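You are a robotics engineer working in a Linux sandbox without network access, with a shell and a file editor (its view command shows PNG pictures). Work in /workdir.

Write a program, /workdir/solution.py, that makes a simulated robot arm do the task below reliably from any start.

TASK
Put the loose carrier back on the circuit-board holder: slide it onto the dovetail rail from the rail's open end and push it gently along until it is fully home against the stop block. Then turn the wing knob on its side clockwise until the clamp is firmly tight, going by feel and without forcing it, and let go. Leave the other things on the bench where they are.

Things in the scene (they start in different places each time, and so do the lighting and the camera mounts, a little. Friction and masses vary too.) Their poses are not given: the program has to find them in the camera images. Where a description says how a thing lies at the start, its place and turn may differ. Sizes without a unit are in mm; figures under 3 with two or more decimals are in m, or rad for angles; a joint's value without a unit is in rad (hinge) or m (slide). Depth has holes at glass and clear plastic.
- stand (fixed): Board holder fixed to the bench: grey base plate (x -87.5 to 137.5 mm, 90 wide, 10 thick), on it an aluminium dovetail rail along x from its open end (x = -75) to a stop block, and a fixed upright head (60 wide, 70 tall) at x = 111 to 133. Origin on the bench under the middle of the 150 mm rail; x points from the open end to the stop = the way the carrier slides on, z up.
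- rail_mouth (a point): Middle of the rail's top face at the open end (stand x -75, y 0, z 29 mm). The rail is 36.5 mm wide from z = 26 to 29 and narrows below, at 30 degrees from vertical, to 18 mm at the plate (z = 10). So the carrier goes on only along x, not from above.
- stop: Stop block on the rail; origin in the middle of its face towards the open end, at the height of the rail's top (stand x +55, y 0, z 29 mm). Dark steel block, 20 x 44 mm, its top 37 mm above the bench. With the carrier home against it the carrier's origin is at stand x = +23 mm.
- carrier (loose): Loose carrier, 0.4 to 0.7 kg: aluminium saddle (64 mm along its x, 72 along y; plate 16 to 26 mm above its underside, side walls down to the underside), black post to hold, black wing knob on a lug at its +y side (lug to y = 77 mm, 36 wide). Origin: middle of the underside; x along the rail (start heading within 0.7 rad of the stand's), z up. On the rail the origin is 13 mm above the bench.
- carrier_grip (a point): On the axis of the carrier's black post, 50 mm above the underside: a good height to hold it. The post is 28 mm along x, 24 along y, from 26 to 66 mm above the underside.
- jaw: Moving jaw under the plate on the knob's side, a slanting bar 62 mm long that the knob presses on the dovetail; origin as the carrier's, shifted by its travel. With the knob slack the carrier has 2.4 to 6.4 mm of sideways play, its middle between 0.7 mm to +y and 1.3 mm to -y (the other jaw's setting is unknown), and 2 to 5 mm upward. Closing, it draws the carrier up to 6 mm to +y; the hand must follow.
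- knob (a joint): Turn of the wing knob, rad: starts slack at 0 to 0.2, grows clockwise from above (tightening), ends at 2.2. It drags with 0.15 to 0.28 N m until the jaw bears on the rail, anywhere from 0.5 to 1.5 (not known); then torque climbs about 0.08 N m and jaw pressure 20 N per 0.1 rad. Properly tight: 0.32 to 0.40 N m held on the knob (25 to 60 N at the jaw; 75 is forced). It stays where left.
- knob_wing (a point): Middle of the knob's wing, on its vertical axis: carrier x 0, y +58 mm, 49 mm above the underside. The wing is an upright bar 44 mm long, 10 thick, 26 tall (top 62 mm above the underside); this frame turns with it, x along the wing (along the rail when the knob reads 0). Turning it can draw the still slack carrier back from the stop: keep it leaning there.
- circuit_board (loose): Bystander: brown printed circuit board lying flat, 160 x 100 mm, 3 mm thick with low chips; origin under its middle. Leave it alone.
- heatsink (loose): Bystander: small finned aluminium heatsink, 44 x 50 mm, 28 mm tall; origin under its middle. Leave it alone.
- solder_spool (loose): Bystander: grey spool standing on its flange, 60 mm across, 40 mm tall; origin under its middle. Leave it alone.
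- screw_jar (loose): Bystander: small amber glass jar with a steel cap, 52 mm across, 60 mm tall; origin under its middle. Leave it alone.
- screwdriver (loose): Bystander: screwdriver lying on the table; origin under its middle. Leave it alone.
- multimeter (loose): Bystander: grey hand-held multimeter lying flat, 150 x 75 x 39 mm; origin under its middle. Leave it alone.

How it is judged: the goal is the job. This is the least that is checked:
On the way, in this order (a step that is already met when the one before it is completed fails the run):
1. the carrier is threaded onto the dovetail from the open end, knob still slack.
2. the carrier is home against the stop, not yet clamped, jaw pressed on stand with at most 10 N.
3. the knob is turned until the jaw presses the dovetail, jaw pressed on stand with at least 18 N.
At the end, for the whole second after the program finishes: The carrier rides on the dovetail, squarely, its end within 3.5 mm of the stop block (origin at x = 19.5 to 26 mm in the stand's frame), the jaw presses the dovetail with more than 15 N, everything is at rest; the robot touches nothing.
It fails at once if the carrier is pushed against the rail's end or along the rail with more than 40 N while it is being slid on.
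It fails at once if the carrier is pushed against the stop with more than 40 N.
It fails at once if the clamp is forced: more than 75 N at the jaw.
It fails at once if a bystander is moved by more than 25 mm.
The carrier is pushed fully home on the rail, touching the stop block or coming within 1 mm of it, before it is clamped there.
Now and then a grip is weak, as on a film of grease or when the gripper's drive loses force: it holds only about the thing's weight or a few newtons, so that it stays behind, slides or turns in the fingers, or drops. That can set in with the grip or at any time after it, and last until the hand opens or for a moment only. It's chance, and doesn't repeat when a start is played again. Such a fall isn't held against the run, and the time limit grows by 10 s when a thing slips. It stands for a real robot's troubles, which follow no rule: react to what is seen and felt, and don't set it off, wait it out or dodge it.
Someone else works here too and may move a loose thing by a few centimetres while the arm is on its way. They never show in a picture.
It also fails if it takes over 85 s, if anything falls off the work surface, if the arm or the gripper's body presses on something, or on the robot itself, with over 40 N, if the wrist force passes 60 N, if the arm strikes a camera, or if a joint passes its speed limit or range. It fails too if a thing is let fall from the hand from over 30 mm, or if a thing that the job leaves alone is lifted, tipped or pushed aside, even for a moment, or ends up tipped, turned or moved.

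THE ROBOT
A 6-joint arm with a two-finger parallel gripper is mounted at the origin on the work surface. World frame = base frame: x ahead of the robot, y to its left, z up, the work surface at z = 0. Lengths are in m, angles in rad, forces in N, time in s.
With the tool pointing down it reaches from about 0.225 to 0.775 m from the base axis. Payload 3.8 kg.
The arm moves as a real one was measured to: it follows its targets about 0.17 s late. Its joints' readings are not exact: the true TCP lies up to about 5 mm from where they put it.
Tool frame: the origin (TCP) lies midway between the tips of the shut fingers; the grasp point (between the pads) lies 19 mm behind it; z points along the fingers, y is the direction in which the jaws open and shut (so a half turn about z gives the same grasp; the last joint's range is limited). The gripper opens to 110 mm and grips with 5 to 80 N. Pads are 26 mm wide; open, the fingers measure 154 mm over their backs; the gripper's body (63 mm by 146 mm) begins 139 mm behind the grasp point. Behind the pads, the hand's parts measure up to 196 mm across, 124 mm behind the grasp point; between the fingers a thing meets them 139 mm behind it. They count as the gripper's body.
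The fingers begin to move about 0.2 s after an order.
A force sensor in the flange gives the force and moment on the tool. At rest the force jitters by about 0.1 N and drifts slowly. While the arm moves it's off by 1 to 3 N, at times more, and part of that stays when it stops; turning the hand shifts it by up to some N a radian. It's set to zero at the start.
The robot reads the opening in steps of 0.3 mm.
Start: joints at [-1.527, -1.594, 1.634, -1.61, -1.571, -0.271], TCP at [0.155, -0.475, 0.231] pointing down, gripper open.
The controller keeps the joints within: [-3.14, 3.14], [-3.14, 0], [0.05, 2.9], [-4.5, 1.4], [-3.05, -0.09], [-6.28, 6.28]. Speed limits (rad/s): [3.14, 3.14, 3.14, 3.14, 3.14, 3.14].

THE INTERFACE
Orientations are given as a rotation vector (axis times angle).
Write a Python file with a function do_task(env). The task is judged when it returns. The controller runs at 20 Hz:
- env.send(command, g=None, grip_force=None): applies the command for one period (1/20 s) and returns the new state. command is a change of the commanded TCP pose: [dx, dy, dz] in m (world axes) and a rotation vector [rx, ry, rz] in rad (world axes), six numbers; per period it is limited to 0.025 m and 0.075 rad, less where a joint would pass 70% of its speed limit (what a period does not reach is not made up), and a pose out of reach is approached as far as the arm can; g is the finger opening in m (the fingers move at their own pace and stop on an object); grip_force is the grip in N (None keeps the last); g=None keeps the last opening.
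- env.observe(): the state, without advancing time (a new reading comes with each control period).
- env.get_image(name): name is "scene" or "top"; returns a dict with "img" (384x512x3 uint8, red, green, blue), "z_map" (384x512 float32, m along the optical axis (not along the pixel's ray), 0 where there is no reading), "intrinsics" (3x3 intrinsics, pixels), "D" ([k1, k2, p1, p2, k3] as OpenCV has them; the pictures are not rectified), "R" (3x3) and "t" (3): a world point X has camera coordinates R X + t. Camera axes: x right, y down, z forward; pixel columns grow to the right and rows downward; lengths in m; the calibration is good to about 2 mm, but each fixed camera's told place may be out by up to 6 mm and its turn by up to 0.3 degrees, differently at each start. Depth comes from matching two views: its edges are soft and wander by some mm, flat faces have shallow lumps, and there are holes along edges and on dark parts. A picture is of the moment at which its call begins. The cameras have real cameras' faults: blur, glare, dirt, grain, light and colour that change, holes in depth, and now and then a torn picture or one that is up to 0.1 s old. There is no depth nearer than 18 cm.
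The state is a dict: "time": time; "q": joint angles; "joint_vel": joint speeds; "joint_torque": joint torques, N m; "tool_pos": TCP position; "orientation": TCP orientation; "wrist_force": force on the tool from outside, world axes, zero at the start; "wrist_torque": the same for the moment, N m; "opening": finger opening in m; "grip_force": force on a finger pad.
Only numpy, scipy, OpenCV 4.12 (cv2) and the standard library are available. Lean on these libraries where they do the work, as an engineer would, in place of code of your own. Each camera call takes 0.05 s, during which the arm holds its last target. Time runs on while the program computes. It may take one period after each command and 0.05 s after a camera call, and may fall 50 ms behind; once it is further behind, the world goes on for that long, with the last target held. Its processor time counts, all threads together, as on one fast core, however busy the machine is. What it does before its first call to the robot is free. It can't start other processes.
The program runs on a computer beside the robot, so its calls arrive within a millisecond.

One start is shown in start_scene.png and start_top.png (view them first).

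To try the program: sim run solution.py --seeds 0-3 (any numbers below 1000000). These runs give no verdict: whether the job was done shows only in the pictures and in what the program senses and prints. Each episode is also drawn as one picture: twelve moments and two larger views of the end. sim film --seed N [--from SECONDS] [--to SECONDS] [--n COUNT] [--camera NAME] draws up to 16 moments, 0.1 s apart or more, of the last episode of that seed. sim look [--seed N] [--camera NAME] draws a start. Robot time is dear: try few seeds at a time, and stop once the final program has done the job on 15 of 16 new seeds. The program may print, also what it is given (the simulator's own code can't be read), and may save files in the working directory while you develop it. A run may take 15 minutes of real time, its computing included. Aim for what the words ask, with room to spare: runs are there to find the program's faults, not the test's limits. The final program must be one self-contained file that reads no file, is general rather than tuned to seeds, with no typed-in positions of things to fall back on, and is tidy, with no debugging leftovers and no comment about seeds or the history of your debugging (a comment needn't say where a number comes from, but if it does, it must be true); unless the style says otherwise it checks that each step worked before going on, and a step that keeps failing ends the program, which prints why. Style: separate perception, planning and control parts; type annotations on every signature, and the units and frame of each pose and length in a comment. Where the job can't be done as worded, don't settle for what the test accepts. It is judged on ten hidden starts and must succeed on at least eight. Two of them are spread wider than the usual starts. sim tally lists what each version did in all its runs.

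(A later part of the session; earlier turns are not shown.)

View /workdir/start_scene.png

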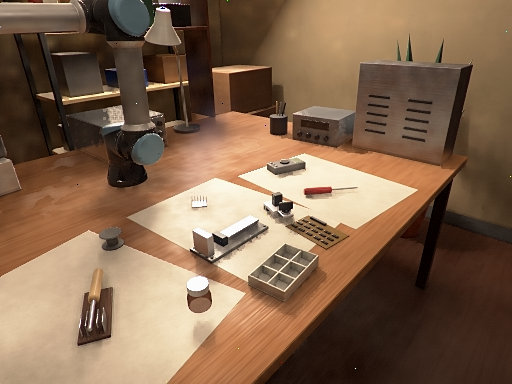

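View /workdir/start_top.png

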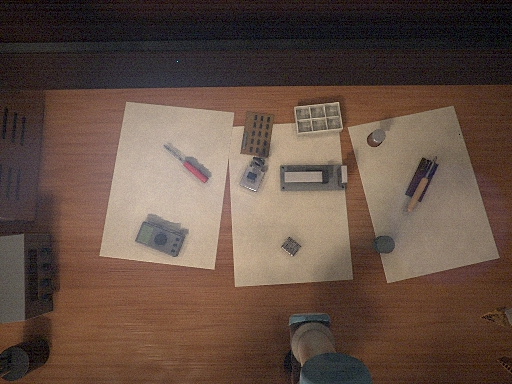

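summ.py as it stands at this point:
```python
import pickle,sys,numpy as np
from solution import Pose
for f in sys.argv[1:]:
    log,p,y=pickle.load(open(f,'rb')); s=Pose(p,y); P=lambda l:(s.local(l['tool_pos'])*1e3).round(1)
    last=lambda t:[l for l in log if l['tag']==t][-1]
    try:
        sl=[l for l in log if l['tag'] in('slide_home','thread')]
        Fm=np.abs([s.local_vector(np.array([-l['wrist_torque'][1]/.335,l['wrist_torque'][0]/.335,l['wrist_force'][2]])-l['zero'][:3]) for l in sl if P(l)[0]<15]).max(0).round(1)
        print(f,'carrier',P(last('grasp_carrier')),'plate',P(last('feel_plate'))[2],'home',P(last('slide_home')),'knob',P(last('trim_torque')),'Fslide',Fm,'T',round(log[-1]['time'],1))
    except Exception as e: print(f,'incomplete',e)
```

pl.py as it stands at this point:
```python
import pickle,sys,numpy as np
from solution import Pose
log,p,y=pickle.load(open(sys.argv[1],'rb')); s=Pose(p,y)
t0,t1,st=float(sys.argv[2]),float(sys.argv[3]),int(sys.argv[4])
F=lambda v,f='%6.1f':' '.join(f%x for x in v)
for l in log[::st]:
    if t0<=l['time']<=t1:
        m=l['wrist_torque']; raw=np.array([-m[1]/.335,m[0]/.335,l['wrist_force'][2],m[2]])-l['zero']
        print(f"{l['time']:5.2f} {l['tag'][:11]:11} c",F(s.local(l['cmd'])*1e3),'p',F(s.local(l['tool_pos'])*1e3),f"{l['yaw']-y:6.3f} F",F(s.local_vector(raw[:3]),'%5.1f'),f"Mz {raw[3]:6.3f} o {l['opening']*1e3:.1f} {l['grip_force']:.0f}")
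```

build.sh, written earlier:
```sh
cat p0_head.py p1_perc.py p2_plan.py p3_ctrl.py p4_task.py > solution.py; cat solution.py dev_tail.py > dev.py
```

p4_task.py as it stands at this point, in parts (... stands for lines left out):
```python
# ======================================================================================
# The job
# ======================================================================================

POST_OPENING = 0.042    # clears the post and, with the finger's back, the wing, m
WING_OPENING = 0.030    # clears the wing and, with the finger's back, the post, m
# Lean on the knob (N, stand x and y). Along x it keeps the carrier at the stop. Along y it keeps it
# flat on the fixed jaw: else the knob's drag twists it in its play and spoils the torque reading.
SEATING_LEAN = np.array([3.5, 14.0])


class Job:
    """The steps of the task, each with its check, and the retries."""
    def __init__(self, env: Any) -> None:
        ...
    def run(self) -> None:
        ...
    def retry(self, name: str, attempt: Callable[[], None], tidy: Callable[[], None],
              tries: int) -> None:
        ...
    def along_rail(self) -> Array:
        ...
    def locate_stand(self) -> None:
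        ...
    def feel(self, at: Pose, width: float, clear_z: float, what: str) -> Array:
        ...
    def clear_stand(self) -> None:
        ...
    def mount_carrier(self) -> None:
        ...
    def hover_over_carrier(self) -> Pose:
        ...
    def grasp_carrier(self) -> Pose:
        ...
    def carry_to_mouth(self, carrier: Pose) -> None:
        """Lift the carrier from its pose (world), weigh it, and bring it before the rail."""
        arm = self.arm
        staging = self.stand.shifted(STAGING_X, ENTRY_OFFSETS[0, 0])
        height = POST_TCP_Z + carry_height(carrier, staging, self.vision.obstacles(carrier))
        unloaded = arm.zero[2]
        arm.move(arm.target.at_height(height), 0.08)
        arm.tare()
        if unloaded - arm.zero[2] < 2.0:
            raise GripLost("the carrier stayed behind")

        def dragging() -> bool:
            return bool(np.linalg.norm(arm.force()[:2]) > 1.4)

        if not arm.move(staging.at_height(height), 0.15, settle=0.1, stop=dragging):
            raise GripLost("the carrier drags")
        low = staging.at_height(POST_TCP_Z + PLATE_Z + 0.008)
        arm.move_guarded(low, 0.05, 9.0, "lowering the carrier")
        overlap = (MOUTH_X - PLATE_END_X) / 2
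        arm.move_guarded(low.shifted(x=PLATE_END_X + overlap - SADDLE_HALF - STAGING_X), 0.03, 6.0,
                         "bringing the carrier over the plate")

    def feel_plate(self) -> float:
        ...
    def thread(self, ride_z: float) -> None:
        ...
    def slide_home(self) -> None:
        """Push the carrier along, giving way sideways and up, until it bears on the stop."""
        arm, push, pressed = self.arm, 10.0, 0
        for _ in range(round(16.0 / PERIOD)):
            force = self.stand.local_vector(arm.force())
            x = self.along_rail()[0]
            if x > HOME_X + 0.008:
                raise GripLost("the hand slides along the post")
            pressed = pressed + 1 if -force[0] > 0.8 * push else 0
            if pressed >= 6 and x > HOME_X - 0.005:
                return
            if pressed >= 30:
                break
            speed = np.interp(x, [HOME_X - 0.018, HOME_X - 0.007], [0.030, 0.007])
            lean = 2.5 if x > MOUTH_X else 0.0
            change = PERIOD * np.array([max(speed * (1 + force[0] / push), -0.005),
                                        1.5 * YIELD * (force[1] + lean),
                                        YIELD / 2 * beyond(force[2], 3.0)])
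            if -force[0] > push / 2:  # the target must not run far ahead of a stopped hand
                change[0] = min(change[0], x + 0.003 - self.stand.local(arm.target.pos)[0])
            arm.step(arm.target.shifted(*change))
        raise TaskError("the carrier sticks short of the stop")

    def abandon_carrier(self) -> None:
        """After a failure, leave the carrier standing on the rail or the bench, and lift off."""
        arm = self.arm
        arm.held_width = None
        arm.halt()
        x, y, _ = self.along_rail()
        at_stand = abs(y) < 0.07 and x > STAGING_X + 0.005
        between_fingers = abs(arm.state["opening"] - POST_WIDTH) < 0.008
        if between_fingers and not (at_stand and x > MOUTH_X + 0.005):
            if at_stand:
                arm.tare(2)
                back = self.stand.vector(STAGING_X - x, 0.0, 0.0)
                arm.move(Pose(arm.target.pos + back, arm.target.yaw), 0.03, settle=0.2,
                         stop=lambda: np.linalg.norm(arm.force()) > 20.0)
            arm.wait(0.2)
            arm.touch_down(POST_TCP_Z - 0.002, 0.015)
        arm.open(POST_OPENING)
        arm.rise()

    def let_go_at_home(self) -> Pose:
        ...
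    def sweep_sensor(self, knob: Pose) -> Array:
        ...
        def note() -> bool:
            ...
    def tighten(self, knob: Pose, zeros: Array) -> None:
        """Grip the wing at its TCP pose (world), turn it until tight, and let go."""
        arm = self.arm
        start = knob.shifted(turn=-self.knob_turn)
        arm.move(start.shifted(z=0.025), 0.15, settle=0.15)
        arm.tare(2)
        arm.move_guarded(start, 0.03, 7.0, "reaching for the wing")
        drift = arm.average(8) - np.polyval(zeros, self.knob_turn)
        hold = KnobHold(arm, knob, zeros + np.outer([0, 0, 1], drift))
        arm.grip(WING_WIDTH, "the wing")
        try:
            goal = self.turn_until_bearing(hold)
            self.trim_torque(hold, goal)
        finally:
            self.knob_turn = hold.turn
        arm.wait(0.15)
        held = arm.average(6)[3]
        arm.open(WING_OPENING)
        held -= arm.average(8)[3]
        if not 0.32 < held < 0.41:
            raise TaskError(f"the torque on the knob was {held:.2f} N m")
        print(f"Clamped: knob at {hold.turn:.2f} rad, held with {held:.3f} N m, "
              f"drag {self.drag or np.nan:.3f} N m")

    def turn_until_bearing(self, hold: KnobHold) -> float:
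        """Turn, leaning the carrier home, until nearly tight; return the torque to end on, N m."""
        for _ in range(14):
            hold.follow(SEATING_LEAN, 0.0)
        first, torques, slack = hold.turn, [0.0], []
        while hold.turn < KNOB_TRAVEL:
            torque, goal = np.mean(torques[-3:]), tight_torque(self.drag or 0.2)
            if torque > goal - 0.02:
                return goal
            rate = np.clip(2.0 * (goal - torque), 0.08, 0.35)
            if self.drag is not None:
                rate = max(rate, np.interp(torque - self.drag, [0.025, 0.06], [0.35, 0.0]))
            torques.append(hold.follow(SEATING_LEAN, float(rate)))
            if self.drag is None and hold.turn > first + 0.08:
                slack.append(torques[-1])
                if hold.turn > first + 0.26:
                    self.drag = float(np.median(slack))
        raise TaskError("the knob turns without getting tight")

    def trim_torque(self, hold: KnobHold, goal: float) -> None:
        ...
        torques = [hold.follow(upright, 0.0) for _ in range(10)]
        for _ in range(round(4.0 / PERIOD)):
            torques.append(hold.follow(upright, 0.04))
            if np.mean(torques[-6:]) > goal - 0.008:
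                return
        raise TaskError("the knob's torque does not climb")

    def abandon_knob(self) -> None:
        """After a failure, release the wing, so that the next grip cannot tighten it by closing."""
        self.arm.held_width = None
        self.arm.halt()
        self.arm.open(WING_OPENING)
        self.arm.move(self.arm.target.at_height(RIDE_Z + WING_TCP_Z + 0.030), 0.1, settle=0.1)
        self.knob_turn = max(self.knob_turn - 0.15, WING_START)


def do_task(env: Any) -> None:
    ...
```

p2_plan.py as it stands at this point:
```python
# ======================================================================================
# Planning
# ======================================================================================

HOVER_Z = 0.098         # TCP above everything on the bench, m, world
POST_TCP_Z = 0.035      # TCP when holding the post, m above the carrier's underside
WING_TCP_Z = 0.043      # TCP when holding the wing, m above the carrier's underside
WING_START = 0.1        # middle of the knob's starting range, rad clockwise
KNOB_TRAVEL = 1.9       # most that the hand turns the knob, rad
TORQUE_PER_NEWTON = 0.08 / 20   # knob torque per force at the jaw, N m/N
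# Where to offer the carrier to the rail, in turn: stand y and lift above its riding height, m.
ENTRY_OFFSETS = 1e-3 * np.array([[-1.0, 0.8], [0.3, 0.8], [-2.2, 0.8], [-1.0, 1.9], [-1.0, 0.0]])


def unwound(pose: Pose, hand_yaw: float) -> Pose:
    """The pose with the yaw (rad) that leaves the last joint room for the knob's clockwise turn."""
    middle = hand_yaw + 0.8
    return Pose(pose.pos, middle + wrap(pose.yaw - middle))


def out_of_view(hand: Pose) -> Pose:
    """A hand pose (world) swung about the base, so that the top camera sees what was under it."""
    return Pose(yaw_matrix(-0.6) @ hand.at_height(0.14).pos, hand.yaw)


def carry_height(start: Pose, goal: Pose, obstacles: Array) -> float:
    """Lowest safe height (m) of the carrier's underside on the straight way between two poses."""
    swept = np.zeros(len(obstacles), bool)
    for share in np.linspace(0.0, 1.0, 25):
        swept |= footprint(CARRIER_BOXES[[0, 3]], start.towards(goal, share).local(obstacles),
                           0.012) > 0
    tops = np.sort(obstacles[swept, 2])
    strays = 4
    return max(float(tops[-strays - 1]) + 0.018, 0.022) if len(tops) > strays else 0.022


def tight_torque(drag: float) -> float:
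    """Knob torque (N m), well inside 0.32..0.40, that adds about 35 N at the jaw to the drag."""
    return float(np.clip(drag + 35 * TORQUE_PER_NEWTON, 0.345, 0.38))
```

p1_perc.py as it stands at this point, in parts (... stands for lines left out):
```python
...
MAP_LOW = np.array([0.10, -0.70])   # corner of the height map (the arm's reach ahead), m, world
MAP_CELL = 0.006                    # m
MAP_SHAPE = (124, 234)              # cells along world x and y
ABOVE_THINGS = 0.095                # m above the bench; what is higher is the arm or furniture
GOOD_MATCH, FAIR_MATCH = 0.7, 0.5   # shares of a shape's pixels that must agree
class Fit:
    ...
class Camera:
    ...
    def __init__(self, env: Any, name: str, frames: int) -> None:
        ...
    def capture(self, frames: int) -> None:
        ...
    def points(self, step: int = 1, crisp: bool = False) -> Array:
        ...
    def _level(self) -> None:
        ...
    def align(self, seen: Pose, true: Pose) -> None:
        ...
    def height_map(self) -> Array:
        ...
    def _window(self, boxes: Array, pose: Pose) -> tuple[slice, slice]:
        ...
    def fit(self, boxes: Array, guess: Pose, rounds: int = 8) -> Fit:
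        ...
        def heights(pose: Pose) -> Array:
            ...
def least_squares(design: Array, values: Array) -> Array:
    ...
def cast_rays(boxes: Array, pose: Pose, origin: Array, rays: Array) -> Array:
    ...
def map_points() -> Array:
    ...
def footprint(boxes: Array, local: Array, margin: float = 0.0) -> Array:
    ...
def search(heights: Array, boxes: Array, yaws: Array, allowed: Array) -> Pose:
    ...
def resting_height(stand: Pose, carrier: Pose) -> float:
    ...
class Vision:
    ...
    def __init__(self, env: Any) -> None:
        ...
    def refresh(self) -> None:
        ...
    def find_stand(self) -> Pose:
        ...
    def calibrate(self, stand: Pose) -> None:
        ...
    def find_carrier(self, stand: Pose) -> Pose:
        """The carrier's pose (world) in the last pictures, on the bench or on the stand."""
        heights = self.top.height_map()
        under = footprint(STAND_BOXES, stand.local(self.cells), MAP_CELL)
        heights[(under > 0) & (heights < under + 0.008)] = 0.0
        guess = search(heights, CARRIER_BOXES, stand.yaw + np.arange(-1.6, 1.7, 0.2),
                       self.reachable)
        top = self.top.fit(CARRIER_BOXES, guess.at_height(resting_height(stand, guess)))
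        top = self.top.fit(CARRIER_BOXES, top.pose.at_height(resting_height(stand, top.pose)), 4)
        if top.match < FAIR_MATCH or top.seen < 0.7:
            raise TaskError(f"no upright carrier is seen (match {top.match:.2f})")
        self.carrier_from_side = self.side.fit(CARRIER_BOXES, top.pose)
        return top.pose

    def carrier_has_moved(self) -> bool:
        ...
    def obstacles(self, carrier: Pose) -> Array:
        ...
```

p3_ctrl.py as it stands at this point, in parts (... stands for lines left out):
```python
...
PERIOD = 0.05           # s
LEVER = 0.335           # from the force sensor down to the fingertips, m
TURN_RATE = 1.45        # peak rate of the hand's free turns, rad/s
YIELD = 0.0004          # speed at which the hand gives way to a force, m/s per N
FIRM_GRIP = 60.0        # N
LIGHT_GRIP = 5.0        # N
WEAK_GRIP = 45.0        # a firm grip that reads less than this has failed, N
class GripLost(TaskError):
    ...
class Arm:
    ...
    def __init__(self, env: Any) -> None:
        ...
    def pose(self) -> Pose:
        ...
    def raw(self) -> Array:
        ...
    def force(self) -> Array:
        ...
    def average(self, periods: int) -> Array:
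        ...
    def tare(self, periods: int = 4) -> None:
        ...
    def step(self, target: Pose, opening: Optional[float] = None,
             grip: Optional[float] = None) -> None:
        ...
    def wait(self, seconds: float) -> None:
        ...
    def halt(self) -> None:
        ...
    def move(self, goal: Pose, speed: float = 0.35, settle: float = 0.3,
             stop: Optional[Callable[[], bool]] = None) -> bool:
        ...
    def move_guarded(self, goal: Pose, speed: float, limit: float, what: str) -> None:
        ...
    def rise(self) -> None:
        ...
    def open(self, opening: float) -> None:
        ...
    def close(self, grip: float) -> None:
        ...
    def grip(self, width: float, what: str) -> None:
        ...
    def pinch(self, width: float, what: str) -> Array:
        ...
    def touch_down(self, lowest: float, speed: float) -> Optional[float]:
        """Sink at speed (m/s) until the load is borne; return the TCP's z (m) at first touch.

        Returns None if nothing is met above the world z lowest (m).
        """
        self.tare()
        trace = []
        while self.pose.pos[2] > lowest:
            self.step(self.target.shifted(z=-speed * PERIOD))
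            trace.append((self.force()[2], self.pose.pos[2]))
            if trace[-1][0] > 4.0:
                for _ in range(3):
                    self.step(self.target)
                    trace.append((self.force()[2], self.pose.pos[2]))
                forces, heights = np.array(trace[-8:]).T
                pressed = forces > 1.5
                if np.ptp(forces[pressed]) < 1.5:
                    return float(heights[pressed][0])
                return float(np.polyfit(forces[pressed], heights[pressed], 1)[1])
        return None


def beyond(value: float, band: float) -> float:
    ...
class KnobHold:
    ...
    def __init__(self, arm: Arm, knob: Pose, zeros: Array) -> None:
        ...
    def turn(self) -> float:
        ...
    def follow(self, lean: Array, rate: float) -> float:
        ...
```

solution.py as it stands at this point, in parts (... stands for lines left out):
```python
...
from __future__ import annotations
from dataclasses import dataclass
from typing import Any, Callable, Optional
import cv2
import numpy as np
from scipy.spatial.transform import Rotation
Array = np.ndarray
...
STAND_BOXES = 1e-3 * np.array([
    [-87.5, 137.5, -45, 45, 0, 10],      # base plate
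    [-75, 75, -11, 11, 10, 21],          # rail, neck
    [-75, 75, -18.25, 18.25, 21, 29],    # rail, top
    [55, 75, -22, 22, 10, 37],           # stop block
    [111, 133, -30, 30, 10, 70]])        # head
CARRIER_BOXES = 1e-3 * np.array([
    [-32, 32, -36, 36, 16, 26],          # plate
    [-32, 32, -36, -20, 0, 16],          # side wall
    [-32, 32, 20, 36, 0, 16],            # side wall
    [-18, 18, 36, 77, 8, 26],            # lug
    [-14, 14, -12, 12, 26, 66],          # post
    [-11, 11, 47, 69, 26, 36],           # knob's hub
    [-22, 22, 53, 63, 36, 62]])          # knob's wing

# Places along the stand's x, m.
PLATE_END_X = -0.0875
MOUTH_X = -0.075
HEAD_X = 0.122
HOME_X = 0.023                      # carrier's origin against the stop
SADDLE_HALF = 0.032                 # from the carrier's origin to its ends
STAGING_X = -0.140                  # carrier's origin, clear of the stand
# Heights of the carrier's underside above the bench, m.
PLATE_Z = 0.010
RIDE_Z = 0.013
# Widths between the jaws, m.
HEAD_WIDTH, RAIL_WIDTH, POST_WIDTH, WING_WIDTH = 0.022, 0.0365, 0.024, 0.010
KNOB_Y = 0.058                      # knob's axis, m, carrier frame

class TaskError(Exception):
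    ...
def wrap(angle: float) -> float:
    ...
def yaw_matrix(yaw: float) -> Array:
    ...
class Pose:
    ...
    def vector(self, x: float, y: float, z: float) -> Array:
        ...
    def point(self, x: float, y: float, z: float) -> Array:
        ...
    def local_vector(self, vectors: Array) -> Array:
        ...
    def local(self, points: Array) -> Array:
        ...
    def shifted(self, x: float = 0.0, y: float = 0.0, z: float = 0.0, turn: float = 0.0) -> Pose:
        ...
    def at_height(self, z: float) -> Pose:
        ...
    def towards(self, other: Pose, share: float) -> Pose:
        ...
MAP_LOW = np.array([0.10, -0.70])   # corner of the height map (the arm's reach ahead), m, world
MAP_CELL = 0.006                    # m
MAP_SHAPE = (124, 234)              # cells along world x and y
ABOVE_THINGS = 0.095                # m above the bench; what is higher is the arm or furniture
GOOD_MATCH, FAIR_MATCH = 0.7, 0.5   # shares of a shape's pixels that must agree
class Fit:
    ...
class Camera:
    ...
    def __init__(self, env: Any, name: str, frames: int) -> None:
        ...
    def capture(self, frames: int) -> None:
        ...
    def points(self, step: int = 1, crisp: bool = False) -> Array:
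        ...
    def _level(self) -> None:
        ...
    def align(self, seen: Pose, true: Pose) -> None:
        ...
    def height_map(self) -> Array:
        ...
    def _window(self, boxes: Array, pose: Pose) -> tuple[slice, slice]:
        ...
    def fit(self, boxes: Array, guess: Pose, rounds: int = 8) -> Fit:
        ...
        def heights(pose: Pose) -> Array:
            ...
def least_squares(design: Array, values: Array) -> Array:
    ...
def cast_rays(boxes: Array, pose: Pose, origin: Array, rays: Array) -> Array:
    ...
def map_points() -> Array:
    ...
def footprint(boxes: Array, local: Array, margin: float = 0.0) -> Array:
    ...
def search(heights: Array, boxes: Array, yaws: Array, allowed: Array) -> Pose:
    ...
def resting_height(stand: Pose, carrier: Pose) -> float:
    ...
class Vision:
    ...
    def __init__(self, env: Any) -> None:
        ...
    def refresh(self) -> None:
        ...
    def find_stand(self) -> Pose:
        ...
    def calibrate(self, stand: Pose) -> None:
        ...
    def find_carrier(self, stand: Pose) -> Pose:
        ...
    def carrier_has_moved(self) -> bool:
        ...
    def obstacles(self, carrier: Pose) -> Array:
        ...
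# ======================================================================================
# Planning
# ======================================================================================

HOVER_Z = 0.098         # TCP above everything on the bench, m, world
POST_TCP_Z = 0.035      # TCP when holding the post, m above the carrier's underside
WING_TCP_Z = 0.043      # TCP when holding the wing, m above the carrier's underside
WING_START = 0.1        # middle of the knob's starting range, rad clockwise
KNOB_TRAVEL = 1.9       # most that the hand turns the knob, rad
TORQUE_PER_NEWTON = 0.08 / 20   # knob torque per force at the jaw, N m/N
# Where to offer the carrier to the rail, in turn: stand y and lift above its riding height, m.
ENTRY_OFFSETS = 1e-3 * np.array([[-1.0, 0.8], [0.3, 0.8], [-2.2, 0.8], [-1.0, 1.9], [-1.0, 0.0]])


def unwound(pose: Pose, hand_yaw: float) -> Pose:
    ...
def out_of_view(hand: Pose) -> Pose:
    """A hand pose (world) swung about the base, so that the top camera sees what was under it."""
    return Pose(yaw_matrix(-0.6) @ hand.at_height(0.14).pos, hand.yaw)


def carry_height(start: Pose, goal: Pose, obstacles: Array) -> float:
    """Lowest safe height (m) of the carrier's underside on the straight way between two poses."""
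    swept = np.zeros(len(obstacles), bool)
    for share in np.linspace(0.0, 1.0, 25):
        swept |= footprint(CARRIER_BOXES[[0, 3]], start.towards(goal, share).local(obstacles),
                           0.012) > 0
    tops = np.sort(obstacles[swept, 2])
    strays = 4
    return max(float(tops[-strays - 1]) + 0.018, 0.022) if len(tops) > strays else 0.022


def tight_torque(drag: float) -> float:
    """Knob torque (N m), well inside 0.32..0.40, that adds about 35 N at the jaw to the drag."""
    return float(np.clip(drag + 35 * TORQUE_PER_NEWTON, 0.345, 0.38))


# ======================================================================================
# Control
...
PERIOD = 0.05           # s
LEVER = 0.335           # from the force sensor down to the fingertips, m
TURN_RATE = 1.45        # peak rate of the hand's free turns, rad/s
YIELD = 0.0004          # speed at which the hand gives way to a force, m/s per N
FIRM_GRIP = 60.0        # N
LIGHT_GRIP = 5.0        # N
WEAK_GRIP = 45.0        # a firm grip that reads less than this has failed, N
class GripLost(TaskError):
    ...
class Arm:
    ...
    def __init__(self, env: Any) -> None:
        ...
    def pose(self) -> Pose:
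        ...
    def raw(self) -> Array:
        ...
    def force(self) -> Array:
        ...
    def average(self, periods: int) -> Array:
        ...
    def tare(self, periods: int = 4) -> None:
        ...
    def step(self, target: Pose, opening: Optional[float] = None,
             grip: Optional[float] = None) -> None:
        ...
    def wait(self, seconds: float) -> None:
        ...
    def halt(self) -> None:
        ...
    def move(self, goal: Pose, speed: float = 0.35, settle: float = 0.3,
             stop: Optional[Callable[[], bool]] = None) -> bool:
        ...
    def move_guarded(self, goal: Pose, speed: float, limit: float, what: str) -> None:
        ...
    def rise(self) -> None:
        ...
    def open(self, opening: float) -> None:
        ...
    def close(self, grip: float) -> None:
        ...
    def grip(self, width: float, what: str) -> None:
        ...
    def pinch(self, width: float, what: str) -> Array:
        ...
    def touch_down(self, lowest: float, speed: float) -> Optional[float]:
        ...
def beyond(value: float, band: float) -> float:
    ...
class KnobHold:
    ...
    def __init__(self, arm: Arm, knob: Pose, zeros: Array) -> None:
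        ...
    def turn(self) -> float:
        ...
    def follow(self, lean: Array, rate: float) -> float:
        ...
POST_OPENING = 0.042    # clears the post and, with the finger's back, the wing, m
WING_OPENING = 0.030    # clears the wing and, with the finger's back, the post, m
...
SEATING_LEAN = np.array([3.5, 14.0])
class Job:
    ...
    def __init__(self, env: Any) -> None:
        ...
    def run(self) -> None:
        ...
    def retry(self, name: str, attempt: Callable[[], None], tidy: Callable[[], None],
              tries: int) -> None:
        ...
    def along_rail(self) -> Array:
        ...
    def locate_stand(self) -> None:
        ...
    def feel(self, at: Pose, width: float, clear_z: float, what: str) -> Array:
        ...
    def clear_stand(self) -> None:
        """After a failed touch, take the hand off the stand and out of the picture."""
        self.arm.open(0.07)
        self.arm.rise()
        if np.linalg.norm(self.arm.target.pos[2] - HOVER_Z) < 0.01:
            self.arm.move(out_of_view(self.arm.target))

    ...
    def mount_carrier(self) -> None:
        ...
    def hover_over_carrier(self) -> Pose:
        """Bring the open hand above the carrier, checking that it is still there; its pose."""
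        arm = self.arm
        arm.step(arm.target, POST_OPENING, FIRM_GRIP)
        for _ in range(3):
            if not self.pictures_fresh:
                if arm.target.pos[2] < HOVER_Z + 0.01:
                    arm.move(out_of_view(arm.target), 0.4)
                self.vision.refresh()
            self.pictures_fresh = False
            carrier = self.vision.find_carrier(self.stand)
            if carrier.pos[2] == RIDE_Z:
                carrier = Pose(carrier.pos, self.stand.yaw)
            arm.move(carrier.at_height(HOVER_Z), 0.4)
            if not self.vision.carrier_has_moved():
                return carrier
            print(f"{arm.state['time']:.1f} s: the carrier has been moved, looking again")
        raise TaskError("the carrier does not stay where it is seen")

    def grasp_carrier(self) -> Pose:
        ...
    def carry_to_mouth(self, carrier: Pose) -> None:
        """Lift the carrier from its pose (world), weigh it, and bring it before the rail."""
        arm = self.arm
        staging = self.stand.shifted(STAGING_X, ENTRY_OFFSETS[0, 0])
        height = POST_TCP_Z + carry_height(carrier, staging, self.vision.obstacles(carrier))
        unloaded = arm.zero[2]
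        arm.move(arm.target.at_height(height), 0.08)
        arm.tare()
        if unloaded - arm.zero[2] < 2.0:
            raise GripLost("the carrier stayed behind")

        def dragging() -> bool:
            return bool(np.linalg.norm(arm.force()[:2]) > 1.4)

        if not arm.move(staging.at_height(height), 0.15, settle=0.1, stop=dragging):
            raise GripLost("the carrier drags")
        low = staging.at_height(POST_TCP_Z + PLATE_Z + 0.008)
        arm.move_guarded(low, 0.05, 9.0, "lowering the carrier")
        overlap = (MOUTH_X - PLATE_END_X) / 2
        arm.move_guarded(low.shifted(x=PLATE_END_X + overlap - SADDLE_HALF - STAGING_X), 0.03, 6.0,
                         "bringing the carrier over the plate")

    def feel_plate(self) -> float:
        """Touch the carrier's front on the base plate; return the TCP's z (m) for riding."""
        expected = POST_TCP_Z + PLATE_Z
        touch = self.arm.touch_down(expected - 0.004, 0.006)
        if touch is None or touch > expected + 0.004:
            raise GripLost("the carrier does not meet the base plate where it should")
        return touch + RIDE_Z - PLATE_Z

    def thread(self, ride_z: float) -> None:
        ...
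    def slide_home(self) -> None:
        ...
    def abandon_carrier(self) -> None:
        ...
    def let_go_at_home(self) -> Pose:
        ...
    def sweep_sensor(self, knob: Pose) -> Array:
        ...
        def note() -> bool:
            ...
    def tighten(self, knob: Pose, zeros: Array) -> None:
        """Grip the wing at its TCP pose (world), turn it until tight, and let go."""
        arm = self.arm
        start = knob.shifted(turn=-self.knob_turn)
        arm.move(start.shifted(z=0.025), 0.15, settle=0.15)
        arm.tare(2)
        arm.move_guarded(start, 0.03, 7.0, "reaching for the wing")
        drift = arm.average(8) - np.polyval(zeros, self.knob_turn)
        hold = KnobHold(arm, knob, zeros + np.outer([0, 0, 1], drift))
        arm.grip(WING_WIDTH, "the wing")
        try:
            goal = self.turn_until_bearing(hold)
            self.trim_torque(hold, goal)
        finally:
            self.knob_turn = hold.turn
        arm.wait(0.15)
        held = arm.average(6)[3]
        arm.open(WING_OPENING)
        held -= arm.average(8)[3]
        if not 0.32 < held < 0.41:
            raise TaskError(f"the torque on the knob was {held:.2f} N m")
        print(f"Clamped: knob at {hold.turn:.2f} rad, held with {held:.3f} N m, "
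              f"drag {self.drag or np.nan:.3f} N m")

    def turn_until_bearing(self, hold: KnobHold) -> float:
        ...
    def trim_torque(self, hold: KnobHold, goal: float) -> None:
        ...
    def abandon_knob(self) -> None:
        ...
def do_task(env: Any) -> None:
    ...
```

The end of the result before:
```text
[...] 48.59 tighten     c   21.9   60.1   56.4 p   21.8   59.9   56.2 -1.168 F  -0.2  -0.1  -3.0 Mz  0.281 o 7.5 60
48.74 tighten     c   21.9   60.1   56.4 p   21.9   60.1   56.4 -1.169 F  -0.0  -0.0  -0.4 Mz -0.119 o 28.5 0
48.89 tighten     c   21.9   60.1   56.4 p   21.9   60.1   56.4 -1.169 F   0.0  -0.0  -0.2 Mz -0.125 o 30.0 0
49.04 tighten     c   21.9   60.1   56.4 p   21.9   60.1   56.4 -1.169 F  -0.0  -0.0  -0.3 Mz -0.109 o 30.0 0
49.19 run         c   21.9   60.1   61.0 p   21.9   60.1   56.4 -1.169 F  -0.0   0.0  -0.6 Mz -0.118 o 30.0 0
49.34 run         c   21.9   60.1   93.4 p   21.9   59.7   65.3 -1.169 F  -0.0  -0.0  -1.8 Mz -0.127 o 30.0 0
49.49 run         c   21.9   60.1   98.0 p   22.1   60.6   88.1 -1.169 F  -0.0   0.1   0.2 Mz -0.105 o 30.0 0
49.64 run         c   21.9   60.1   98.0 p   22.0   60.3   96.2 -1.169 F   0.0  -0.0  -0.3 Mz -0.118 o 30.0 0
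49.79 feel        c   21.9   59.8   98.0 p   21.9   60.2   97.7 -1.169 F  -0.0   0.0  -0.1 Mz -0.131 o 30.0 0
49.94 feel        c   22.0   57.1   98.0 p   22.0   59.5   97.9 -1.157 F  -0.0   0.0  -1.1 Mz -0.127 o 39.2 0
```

```bash
cd /workdir; python3 - <<'E'
def sub(s,a,b):
    assert s.count(a)==1,a
    return s.replace(a,b)
s=open('p4_task.py').read()
i=s.index("    def turn_until_bearing"); j=s.index("    def abandon_knob")
s=s[:i]+'''    def close_jaw(self, hold: KnobHold) -> None:
        """Turn until the jaw is felt to bear, measuring the slack knob's drag on the way."""
        for _ in range(12):
            hold.follow(FLAT_LEAN, 0.0)
        first, torques, slack = hold.turn, [0.0], []
        while hold.turn < KNOB_TRAVEL:
            rise = np.mean(torques[-3:]) - min(self.drag or MOST_DRAG, MOST_DRAG)
            if rise > 0.06:
                return
            torques.append(hold.follow(FLAT_LEAN, np.interp(rise, [0.025, 0.05], [0.35, 0.15])))
            if self.drag is None and hold.turn > first + 0.06:
                slack.append(torques[-1])
                if hold.turn > first + 0.28:
                    self.drag = float(np.median(slack))
        raise TaskError("the knob turns without getting tight")

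    def reseat(self, hold: KnobHold) -> None:
        """Ease the jaw a little and push the carrier home: closing it draws the carrier back."""
        for rate in [-0.45] * 10 + [0.0] * 6:
            hold.follow(HOME_LEAN, rate)

    def clamp(self, hold: KnobHold, goal: float) -> None:
        """Tighten to goal (N m): leaning on the stop, and the last bit upright, to read true."""
        torques = [0.0]
        while np.mean(torques[-3:]) < goal - 0.025:
            if hold.turn > KNOB_TRAVEL:
                raise TaskError("the knob turns without getting tight")
            rate = np.clip(2.0 * (goal - np.mean(torques[-3:])), 0.1, 0.3)
            torques.append(hold.follow(HOME_LEAN, rate))
        upright = np.zeros(2)
        torques = [hold.follow(upright, 0.0) for _ in range(8)]
        for _ in range(round(4.0 / PERIOD)):
            torques.append(hold.follow(upright, 0.04))
            if np.mean(torques[-6:]) > goal - 0.016:
                return
        raise TaskError("the knob's torque does not climb")

'''+s[j:]
s=sub(s,'''            goal = self.turn_until_bearing(hold)
            self.trim_torque(hold, goal)
''','''            self.close_jaw(hold)
            self.reseat(hold)
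            self.clamp(hold, tight_torque(self.drag or MOST_DRAG))
''')
i=s.index("# Lean on the knob"); j=s.index("\n\nclass Job")
s=s[:i]+'''# Leans on the knob, N, stand x and y. The first keeps the slack carrier flat on its fixed jaw, so
# that the knob's drag does not twist it in its play; the second pushes it against the stop.
FLAT_LEAN = np.array([3.5, 14.0])
HOME_LEAN = np.array([11.0, 3.0])
'''+s[j:]
s=sub(s,'''        overlap = (MOUTH_X - PLATE_END_X) / 2
        arm.move_guarded(low.shifted(x=PLATE_END_X + overlap - SADDLE_HALF - STAGING_X), 0.03, 6.0,
                         "bringing the carrier over the plate")
''','''        over_plate = low.shifted(x=MOUTH_X - 0.0055 - SADDLE_HALF - STAGING_X)
        arm.move_guarded(over_plate, 0.03, 6.0, "bringing the carrier over the plate")
''')
s=sub(s,"x > HOME_X + 0.008","x > HOME_X + 0.010")
s=sub(s,"x > HOME_X - 0.005","x > HOME_X - 0.006")
open('p4_task.py','w').write(s)
s=open('p2_plan.py').read()
s=sub(s,"TORQUE_PER_NEWTON = 0.08","MOST_DRAG = 0.28        # most torque that the slack knob takes, N m\nTORQUE_PER_NEWTON = 0.08")
open('p2_plan.py','w').write(s)
s=open('p1_perc.py').read()
s=sub(s,'''        self.carrier_from_side = self.side.fit(CARRIER_BOXES, top.pose)
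        return top.pose
''','''        self.carrier_from_side = side = self.side.fit(CARRIER_BOXES, top.pose)
        if side.match > GOOD_MATCH and np.linalg.norm(side.pose.pos - top.pose.pos) < 0.012:
            return top.pose.towards(side.pose, 0.4)
        return top.pose
''')
open('p1_perc.py','w').write(s)
s=open('p3_ctrl.py').read()
s=sub(s,'''                for _ in range(3):
                    self.step(self.target)
                    trace''','''                for _ in range(2):
                    self.step(self.target)
                    trace''')
open('p3_ctrl.py','w').write(s)
s=open('p4_task.py').read()
s=sub(s,'''            arm.touch_down(POST_TCP_Z - 0.002, 0.015)
''','''            arm.touch_down(POST_TCP_Z - 0.002, 0.012)
''')
open('p4_task.py','w').write(s)
E
sed -i 's/trim_torque/clamp/' summ.py; sh build.sh; rm logs/*; sim run dev.py --seeds 0,8,11,12 | grep -v drawn; python3 summ.py logs/*; python3 pl.py logs/420_90.pkl 41 55 3 | grep -E "close_jaw|reseat|clamp"
```

```text
seed 0: ran (62.07 s, 1.32 s of it while the program computed)
  peaks (forces smoothed over 0.04 s; joint_speed as a share of its limit): {'wrist_N': 15.69, 'joint_speed': 0.55}
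  printed:
    16.3 s, mounting the carrier: the grip on the post is weak
    Clamped: knob at 0.73 rad, held with 0.369 N m, drag 0.273 N m
    done at 55.7
    post x 22.4531018310156
    logs/518_-65.pkl
seed 8: ran (56.83 s, 0.98 s of it while the program computed)
  peaks (forces smoothed over 0.04 s; joint_speed as a share of its limit): {'wrist_N': 15.05, 'joint_speed': 0.57}; upsets: ['carrier was moved 16 mm at 8.0 s']
  printed:
    12.5 s: the carrier has been moved, looking again
    Clamped: knob at 1.20 rad, held with 0.390 N m, drag 0.270 N m
    done at 50.1
    post x 22.29534894558261
    logs/420_90.pkl
seed 11: ran (55.2 s, 1.0 s of it while the program computed)
  peaks (forces smoothed over 0.04 s; joint_speed as a share of its limit): {'wrist_N': 16.17, 'joint_speed': 0.57}
  printed:
    Clamped: knob at 0.98 rad, held with 0.377 N m, drag 0.269 N m
    done at 48.6
    post x 22.30064942671182
    logs/401_-135.pkl
seed 12: ran (50.62 s, 0.72 s of it while the program computed)
  peaks (forces smoothed over 0.04 s; joint_speed as a share of its limit): {'wrist_N': 15.68, 'joint_speed': 0.55}
  printed:
    Clamped: knob at 0.67 rad, held with 0.355 N m, drag 0.259 N m
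    done at 44.4
    post x 22.50321419664765
    logs/546_-41.pkl
4 run
logs/401_-135.pkl carrier [-499.  -141.9   34.9] plate 44.9 home [24.4  1.6 48.8] knob [22.9 59.2 56.2] Fslide [ 2.   2.4 12.1] T 53.9
logs/420_90.pkl carrier [-195.1  156.    34.9] plate 47.9 home [24.8  2.8 52.2] knob [22.6 60.2 56.1] Fslide [0.8 2.1 7.1] T 55.5
logs/518_-65.pkl carrier [-426.5 -114.3   34.9] plate 44.5 home [25.   1.  48.7] knob [22.5 59.3 56. ] Fslide [ 1.2  2.  10.5] T 60.8
logs/546_-41.pkl carrier [-348.1 -239.    34.9] plate 44.8 home [22.2  1.  48.7] knob [23.9 58.7 56.1] Fslide [0.6 2.2 9.6] T 49.3
41.03 close_jaw   c   23.8   62.7   56.0 p   23.3   61.0   55.2 -0.100 F  -1.6  -9.2  -1.3 Mz  0.178 o 6.0 60
41.18 close_jaw   c   24.0   63.0   56.0 p   23.4   61.1   55.1 -0.103 F  -1.3 -10.3  -1.4 Mz  0.263 o 6.0 60
41.33 close_jaw   c   24.1   63.2   56.0 p   23.5   61.3   55.0 -0.136 F  -2.0 -11.5  -2.5 Mz  0.275 o 6.0 60
41.48 close_jaw   c   24.2   63.3   56.0 p   23.5   61.3   55.0 -0.184 F  -2.3 -12.4  -1.3 Mz  0.267 o 6.0 60
41.63 close_jaw   c   24.2   63.4   56.0 p   23.6   61.4   54.9 -0.236 F  -2.5 -12.9  -0.9 Mz  0.239 o 6.0 60
41.78 close_jaw   c   24.3   63.5   56.0 p   23.6   61.4   54.9 -0.288 F  -2.7 -13.4  -0.8 Mz  0.232 o 6.0 60
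41.93 close_jaw   c   24.3   63.5   56.0 p   23.6   61.4   54.8 -0.341 F  -2.9 -13.6  -1.2 Mz  0.234 o 6.0 60
42.08 close_jaw   c   24.4   63.5   56.0 p   23.7   61.4   54.8 -0.393 F  -2.9 -13.8  -1.3 Mz  0.217 o 6.0 60
42.23 close_jaw   c   24.4   63.5   56.0 p   23.7   61.4   54.8 -0.446 F  -3.1 -14.1  -1.0 Mz  0.225 o 6.0 60
42.38 close_jaw   c   24.4   63.5   56.0 p   23.7   61.4   54.8 -0.498 F  -3.1 -14.2  -1.3 Mz  0.218 o 6.0 60
42.53 close_jaw   c   24.4   63.5   56.0 p   23.7   61.4   54.8 -0.551 F  -3.3 -14.2  -1.2 Mz  0.215 o 6.0 60
42.68 close_jaw   c   24.4   63.5   56.0 p   23.7   61.4   54.8 -0.603 F  -3.7 -13.9  -0.8 Mz  0.211 o 6.0 60
42.83 close_jaw   c   24.4   63.5   56.0 p   23.6   61.4   54.8 -0.656 F  -4.2 -13.7  -0.2 Mz  0.197 o 6.0 60
42.98 close_jaw   c   24.4   63.5   56.0 p   23.6   61.4   54.8 -0.708 F  -4.7 -13.6  -1.0 Mz  0.218 o 6.0 60
43.13 close_jaw   c   24.3   63.6   56.0 p   23.4   61.5   54.8 -0.761 F  -5.2 -13.6  -0.5 Mz  0.223 o 6.0 60
43.28 close_jaw   c   24.2   63.6   56.0 p   23.3   61.6   54.9 -0.811 F  -5.4 -13.6  -0.5 Mz  0.210 o 6.0 60
43.43 close_jaw   c   24.1   63.6   56.0 p   23.2   61.6   54.9 -0.850 F  -5.3 -13.6  -0.4 Mz  0.204 o 6.0 60
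43.58 close_jaw   c   24.0   63.7   56.0 p   23.1   61.6   54.9 -0.882 F  -5.2 -13.8  -0.2 Mz  0.198 o 6.0 60
43.73 close_jaw   c   23.9   63.7   56.0 p   23.0   61.7   54.9 -0.920 F  -5.3 -13.9   0.4 Mz  0.239 o 6.0 60
43.88 close_jaw   c   23.7   63.7   56.0 p   22.9   61.7   55.0 -0.958 F  -5.1 -14.2   2.2 Mz  0.224 o 6.0 60
44.03 reseat      c   24.1   63.0   56.0 p   23.0   61.6   55.0 -0.983 F  -5.5 -13.5   2.0 Mz  0.129 o 6.0 60
44.18 reseat      c   24.4   62.4   56.0 p   23.0   61.4   55.1 -0.951 F  -7.4 -11.1   1.9 Mz -0.163 o 6.0 60
44.33 reseat      c   24.6   62.0   56.0 p   23.2   61.2   55.3 -0.891 F  -8.3  -8.4   1.0 Mz -0.398 o 6.0 60
44.48 reseat      c   24.7   61.7   56.0 p   23.2   61.0   55.3 -0.825 F  -9.3  -6.2   0.1 Mz -0.384 o 6.0 60
44.63 reseat      c   24.8   61.6   56.0 p   23.3   60.9   55.4 -0.787 F  -9.9  -5.0  -0.1 Mz -0.371 o 6.0 60
44.78 clamp       c   24.9   61.5   56.0 p   23.4   60.8   55.5 -0.778 F -10.1  -4.4   0.7 Mz -0.276 o 6.0 60
44.93 clamp       c   25.0   61.4   56.0 p   23.5   60.8   55.5 -0.795 F  -9.1  -4.3   1.0 Mz -0.128 o 6.0 60
45.08 clamp       c   25.1   61.3   56.0 p   23.7   60.6   55.5 -0.834 F  -8.1  -4.9   1.7 Mz  0.062 o 6.0 60
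45.23 clamp       c   25.3   61.2   56.0 p   23.9   60.6   55.6 -0.877 F  -8.4  -5.0   1.7 Mz  0.200 o 6.0 60
45.38 clamp       c   25.4   61.1   56.0 p   23.9   60.5   55.6 -0.922 F  -9.3  -4.9   1.9 Mz  0.207 o 6.0 60
45.53 clamp       c   25.5   61.0   56.0 p   24.0   60.5   55.6 -0.961 F -10.0  -4.7   2.3 Mz  0.227 o 6.0 60
45.68 clamp       c   25.6   60.9   56.0 p   24.0   60.4   55.7 -0.989 F -10.4  -4.5   2.7 Mz  0.216 o 6.0 60
45.83 clamp       c   25.6   60.8   56.0 p   24.0   60.4   55.7 -1.012 F -10.8  -4.3   4.2 Mz  0.242 o 6.0 60
45.98 clamp       c   25.6   60.7   56.0 p   24.0   60.4   55.8 -1.033 F -11.1  -4.1   4.3 Mz  0.238 o 6.0 60
46.13 clamp       c   25.6   60.7   56.1 p   24.0   60.3   55.8 -1.051 F -11.1  -3.8   4.1 Mz  0.240 o 6.0 60
46.28 clamp       c   25.6   60.6   56.1 p   24.0   60.3   55.8 -1.067 F -11.2  -3.6   3.2 Mz  0.231 o 6.0 60
46.43 clamp       c   25.5   60.6   56.1 p   24.0   60.3   55.9 -1.082 F -11.3  -3.5   3.7 Mz  0.255 o 6.0 60
46.58 clamp       c   25.5   60.6   56.1 p   24.0   60.3   55.9 -1.097 F -11.4  -3.4   4.2 Mz  0.220 o 6.0 60
46.73 clamp       c   25.5   60.6   56.1 p   23.9   60.3   55.9 -1.112 F -11.6  -3.3   4.1 Mz  0.228 o 6.0 60
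46.88 clamp       c   25.5   60.6   56.1 p   23.9   60.3   56.0 -1.127 F -11.7  -3.1   4.4 Mz  0.251 o 6.0 60
47.03 clamp       c   25.0   60.4   56.2 p   23.8   60.3   56.0 -1.142 F -11.4  -2.9   3.7 Mz  0.250 o 6.0 60
47.18 clamp       c   24.3   60.3   56.2 p   23.6   60.2   56.0 -1.151 F  -9.3  -1.9   3.3 Mz  0.235 o 6.0 60
47.33 clamp       c   23.8   60.2   56.2 p   23.3   60.2   56.1 -1.153 F  -6.7  -0.8   1.5 Mz  0.223 o 6.0 60
47.48 clamp       c   23.5   60.2   56.2 p   23.1   60.2   56.1 -1.154 F  -4.9  -0.0   0.7 Mz  0.231 o 6.0 60
47.63 clamp       c   23.2   60.2   56.2 p   23.0   60.2   56.1 -1.158 F  -3.5   0.4  -0.0 Mz  0.223 o 6.0 60
47.78 clamp       c   23.0   60.2   56.2 p   22.8   60.2   56.1 -1.164 F  -2.5   0.5  -0.1 Mz  0.226 o 6.0 60
47.93 clamp       c   22.9   60.2   56.2 p   22.7   60.2   56.1 -1.170 F  -1.7   0.3  -0.3 Mz  0.243 o 6.0 60
48.08 clamp       c   22.8   60.3   56.2 p   22.7   60.2   56.1 -1.176 F  -1.2   0.2  -0.3 Mz  0.241 o 6.0 60
48.23 clamp       c   22.7   60.3   56.2 p   22.6   60.2   56.1 -1.182 F  -0.8   0.1  -0.3 Mz  0.246 o 6.0 60
48.38 clamp       c   22.7   60.3   56.2 p   22.6   60.2   56.1 -1.188 F  -0.5   0.0  -0.1 Mz  0.269 o 6.0 60
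```

```bash
cd /workdir; python3 - <<'E'
def sub(s,a,b):
    assert s.count(a)==1,a
    return s.replace(a,b)
s=open('p2_plan.py').read()
s=sub(s,'''    return Pose(yaw_matrix(-0.6) @ hand.at_height(0.14).pos, hand.yaw)
''','''    swing = np.clip(np.arctan2(hand.pos[1], hand.pos[0]) + 1.25, 0.0, 0.6)
    return Pose(yaw_matrix(-swing) @ hand.at_height(max(hand.pos[2], 0.14)).pos, hand.yaw)
''')
s=sub(s,'''    strays = 4
    return max(float(tops[-strays - 1]) + 0.018, 0.022) if len(tops) > strays else 0.022
''','''    strays = 4
    return float(tops[-strays - 1]) + 0.018 if len(tops) > strays else LOW_CARRY


def staging_pose(stand: Pose, obstacles: Array) -> Pose:
    """Where to lower the carrier (world): short of the plate or, if that is taken, over it."""
    short = stand.shifted(STAGING_X, ENTRY_OFFSETS[0, 0])
    if carry_height(short, short, obstacles) == LOW_CARRY:
        return short
    return stand.shifted(ENTRY_X, ENTRY_OFFSETS[0, 0])
''')
s=sub(s,"WING_START = 0.1 ","""LOW_CARRY = 0.022       # carrier's underside when nothing is in its way, m above the bench
STAGING_X = -0.140      # carrier's origin when clear of the stand, m, stand frame
ENTRY_X = MOUTH_X - SADDLE_HALF - 0.0055  # the same, its front over the plate but short of the rail
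WING_START = 0.1 """)
open('p2_plan.py','w').write(s)
s=open('p0_head.py').read()
s=sub(s,"STAGING_X = -0.140                  # carrier's origin, clear of the stand\n","")
open('p0_head.py','w').write(s)
s=open('p4_task.py').read()
s=sub(s,'''        if np.linalg.norm(self.arm.target.pos[2] - HOVER_Z) < 0.01:
            self.arm.move(out_of_view(self.arm.target))
''','''        self.arm.move(out_of_view(self.arm.target))
''')
s=sub(s,'''                if arm.target.pos[2] < HOVER_Z + 0.01:
                    arm.move(out_of_view(arm.target), 0.4)
''','''                arm.move(out_of_view(arm.target), 0.4)
''')
s=sub(s,'''        arm = self.arm
        staging = self.stand.shifted(STAGING_X, ENTRY_OFFSETS[0, 0])
        height = POST_TCP_Z + carry_height(carrier, staging, self.vision.obstacles(carrier))
''','''        arm, obstacles = self.arm, self.vision.obstacles(carrier)
        staging = staging_pose(self.stand, obstacles)
        height = POST_TCP_Z + carry_height(carrier, staging, obstacles)
''')
i=s.index("        low = staging.at_height"); j=s.index("    def feel_plate")
s=s[:i]+'''        entry = self.stand.shifted(ENTRY_X, ENTRY_OFFSETS[0, 0], POST_TCP_Z + PLATE_Z + 0.008)
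        arm.move_guarded(staging.at_height(entry.pos[2]), 0.03, 9.0, "lowering the carrier")
        arm.move_guarded(entry, 0.03, 6.0, "bringing the carrier over the plate")

'''+s[j:]
s=sub(s,"goal - 0.016","goal - 0.010")
s=sub(s,'''        if not 0.32 < held < 0.41:
            raise TaskError(f"the torque on the knob was {held:.2f} N m")
        print(f"Clamped: knob at {hold.turn:.2f} rad, held with {held:.3f} N m, "
              f"drag {self.drag or np.nan:.3f} N m")
''','''        report = f"the knob was held with {held:.3f} N m at {hold.turn:.2f} rad"
        if not max(0.32, goal - 0.03) < held < 0.41 and arm.state["time"] < LAST_RETRY_TIME:
            raise TaskError(report)
        print(f"{arm.state['time']:.1f} s: clamped, {report}")
''')
s=sub(s,'''            self.clamp(hold, tight_torque(self.drag or MOST_DRAG))
''','''            goal = tight_torque(self.drag or MOST_DRAG)
            self.clamp(hold, goal)
''')
s=sub(s,"# Leans on the knob","LAST_RETRY_TIME = 70.0  # after this there is no time to tighten the knob afresh, s\n# Leans on the knob")
open('p4_task.py','w').write(s)
E
sh build.sh
cat > fault_tail.py <<'E'


import pickle, sys
class _Log:
    def __init__(s, env): s.env=env; s.log=[]; s.job=None; s.state=0; s.n=0
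    def observe(s): return s.env.observe()
    def get_image(s,n): return s.env.get_image(n)
    def send(s,c,g=None,f=None):
        fr=sys._getframe(1); names=[]
        while fr:
            if isinstance(fr.f_locals.get('self'),Job): names.append(fr.f_code.co_name)
            fr=fr.f_back
        tag=names[0]; j=s.job; x=j.along_rail()[0]
        if s.state==0 and tag==TAG and COND(j,x):
            s.state=1; s.keep=dict(j.arm.state); print('FAULT',round(j.arm.state['time'],1),x)
            g=s.keep['opening']+EXTRA
        elif s.state==1 and g: s.state=2
        st=dict(s.env.send(c,g,f))
        if s.state==1 and HIDE: st['opening']=s.keep['opening']; st['grip_force']=60.
        s.log.append(dict(st,tag=tag,cmd=j.arm.target.pos+c[:3],yaw=j.arm.pose.yaw,zero=j.arm.zero)); return st
def do_task(env):
    cv2.setNumThreads(1)
    e=_Log(env); e.job=j=Job(e)
    try:
        j.run(); print('done at',round(j.arm.state['time'],1))
    except TaskError as er: print('Giving up',er)
    finally: pickle.dump((e.log,j.stand.pos,j.stand.yaw),open(f'logs/{NAME}.pkl','wb'))
E
mk(){ (cat solution.py fault_tail.py; echo "NAME='$1';TAG='$2';COND=lambda j,x:$3;HIDE=$4;EXTRA=0.0028") > f_$1.py; }
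mk mouth slide_home "x>-0.095" False
mk rail slide_home "x>-0.03" True
mk plate thread "x>-0.1105" True
mk knob close_jaw "j.arm.target.yaw<j.stand.yaw-0.6" True
sim run f_mouth.py --seeds 4 ; sim run f_rail.py --seeds 6;  sim run f_plate.py --seeds 7; sim run f_knob.py --seeds 11
```

```text
seed 4: ran (39.07 s, 1.37 s of it while the program computed)
  peaks (forces smoothed over 0.04 s; joint_speed as a share of its limit): {'wrist_N': 10.73, 'joint_speed': 0.54}
  printed:
    FAULT 24.0 -0.09369961604786961
    24.3 s, mounting the carrier: the grip gave way
    31.0 s, mounting the carrier: no upright carrier is seen (match 0.31)
    33.5 s, mounting the carrier: no upright carrier is seen (match 0.15)
    35.6 s, mounting the carrier: no upright carrier is seen (match 0.14)
    36.9 s, mounting the carrier: no upright carrier is seen (match 0.15)
    Giving up mounting the carrier failed 5 times
seed 4 drawn, picture: /workdir/pics/film_31_4.png
1 run
seed 6: ran (66.31 s, 1.11 s of it while the program computed)
  peaks (forces smoothed over 0.04 s; joint_speed as a share of its limit): {'wrist_N': 14.83, 'joint_speed': 0.56}
  printed:
    FAULT 26.7 -0.029160748617268605
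    30.6 s, mounting the carrier: the hand slides along the post
    38.1 s, mounting the carrier: the grip on the post is weak
    64.4 s: clamped, the knob was held with 0.354 N m at 1.27 rad
    done at 64.9
seed 6 drawn, picture: /workdir/pics/film_32_6.png
1 run
seed 7: ran (78.52 s, 1.02 s of it while the program computed)
  peaks (forces smoothed over 0.04 s; joint_speed as a share of its limit): {'wrist_N': 16.02, 'joint_speed': 0.56}
  printed:
    FAULT 23.4 -0.11045639957479397
    31.0 s, mounting the carrier: the hand slides along the post
    76.7 s: clamped, the knob was held with 0.400 N m at 1.14 rad
    done at 77.2
seed 7 drawn, picture: /workdir/pics/film_33_7.png
1 run
seed 11: ran (58.8 s, 0.85 s of it while the program computed)
  peaks (forces smoothed over 0.04 s; joint_speed as a share of its limit): {'wrist_N': 15.27, 'joint_speed': 0.57}
  printed:
    15.9 s, mounting the carrier: the grip on the post is weak
    FAULT 51.4 0.02356001375151376
    57.0 s: clamped, the knob was held with 0.382 N m at 1.13 rad
    done at 57.5
seed 11 drawn, picture: /workdir/pics/film_34_11.png
1 run
```

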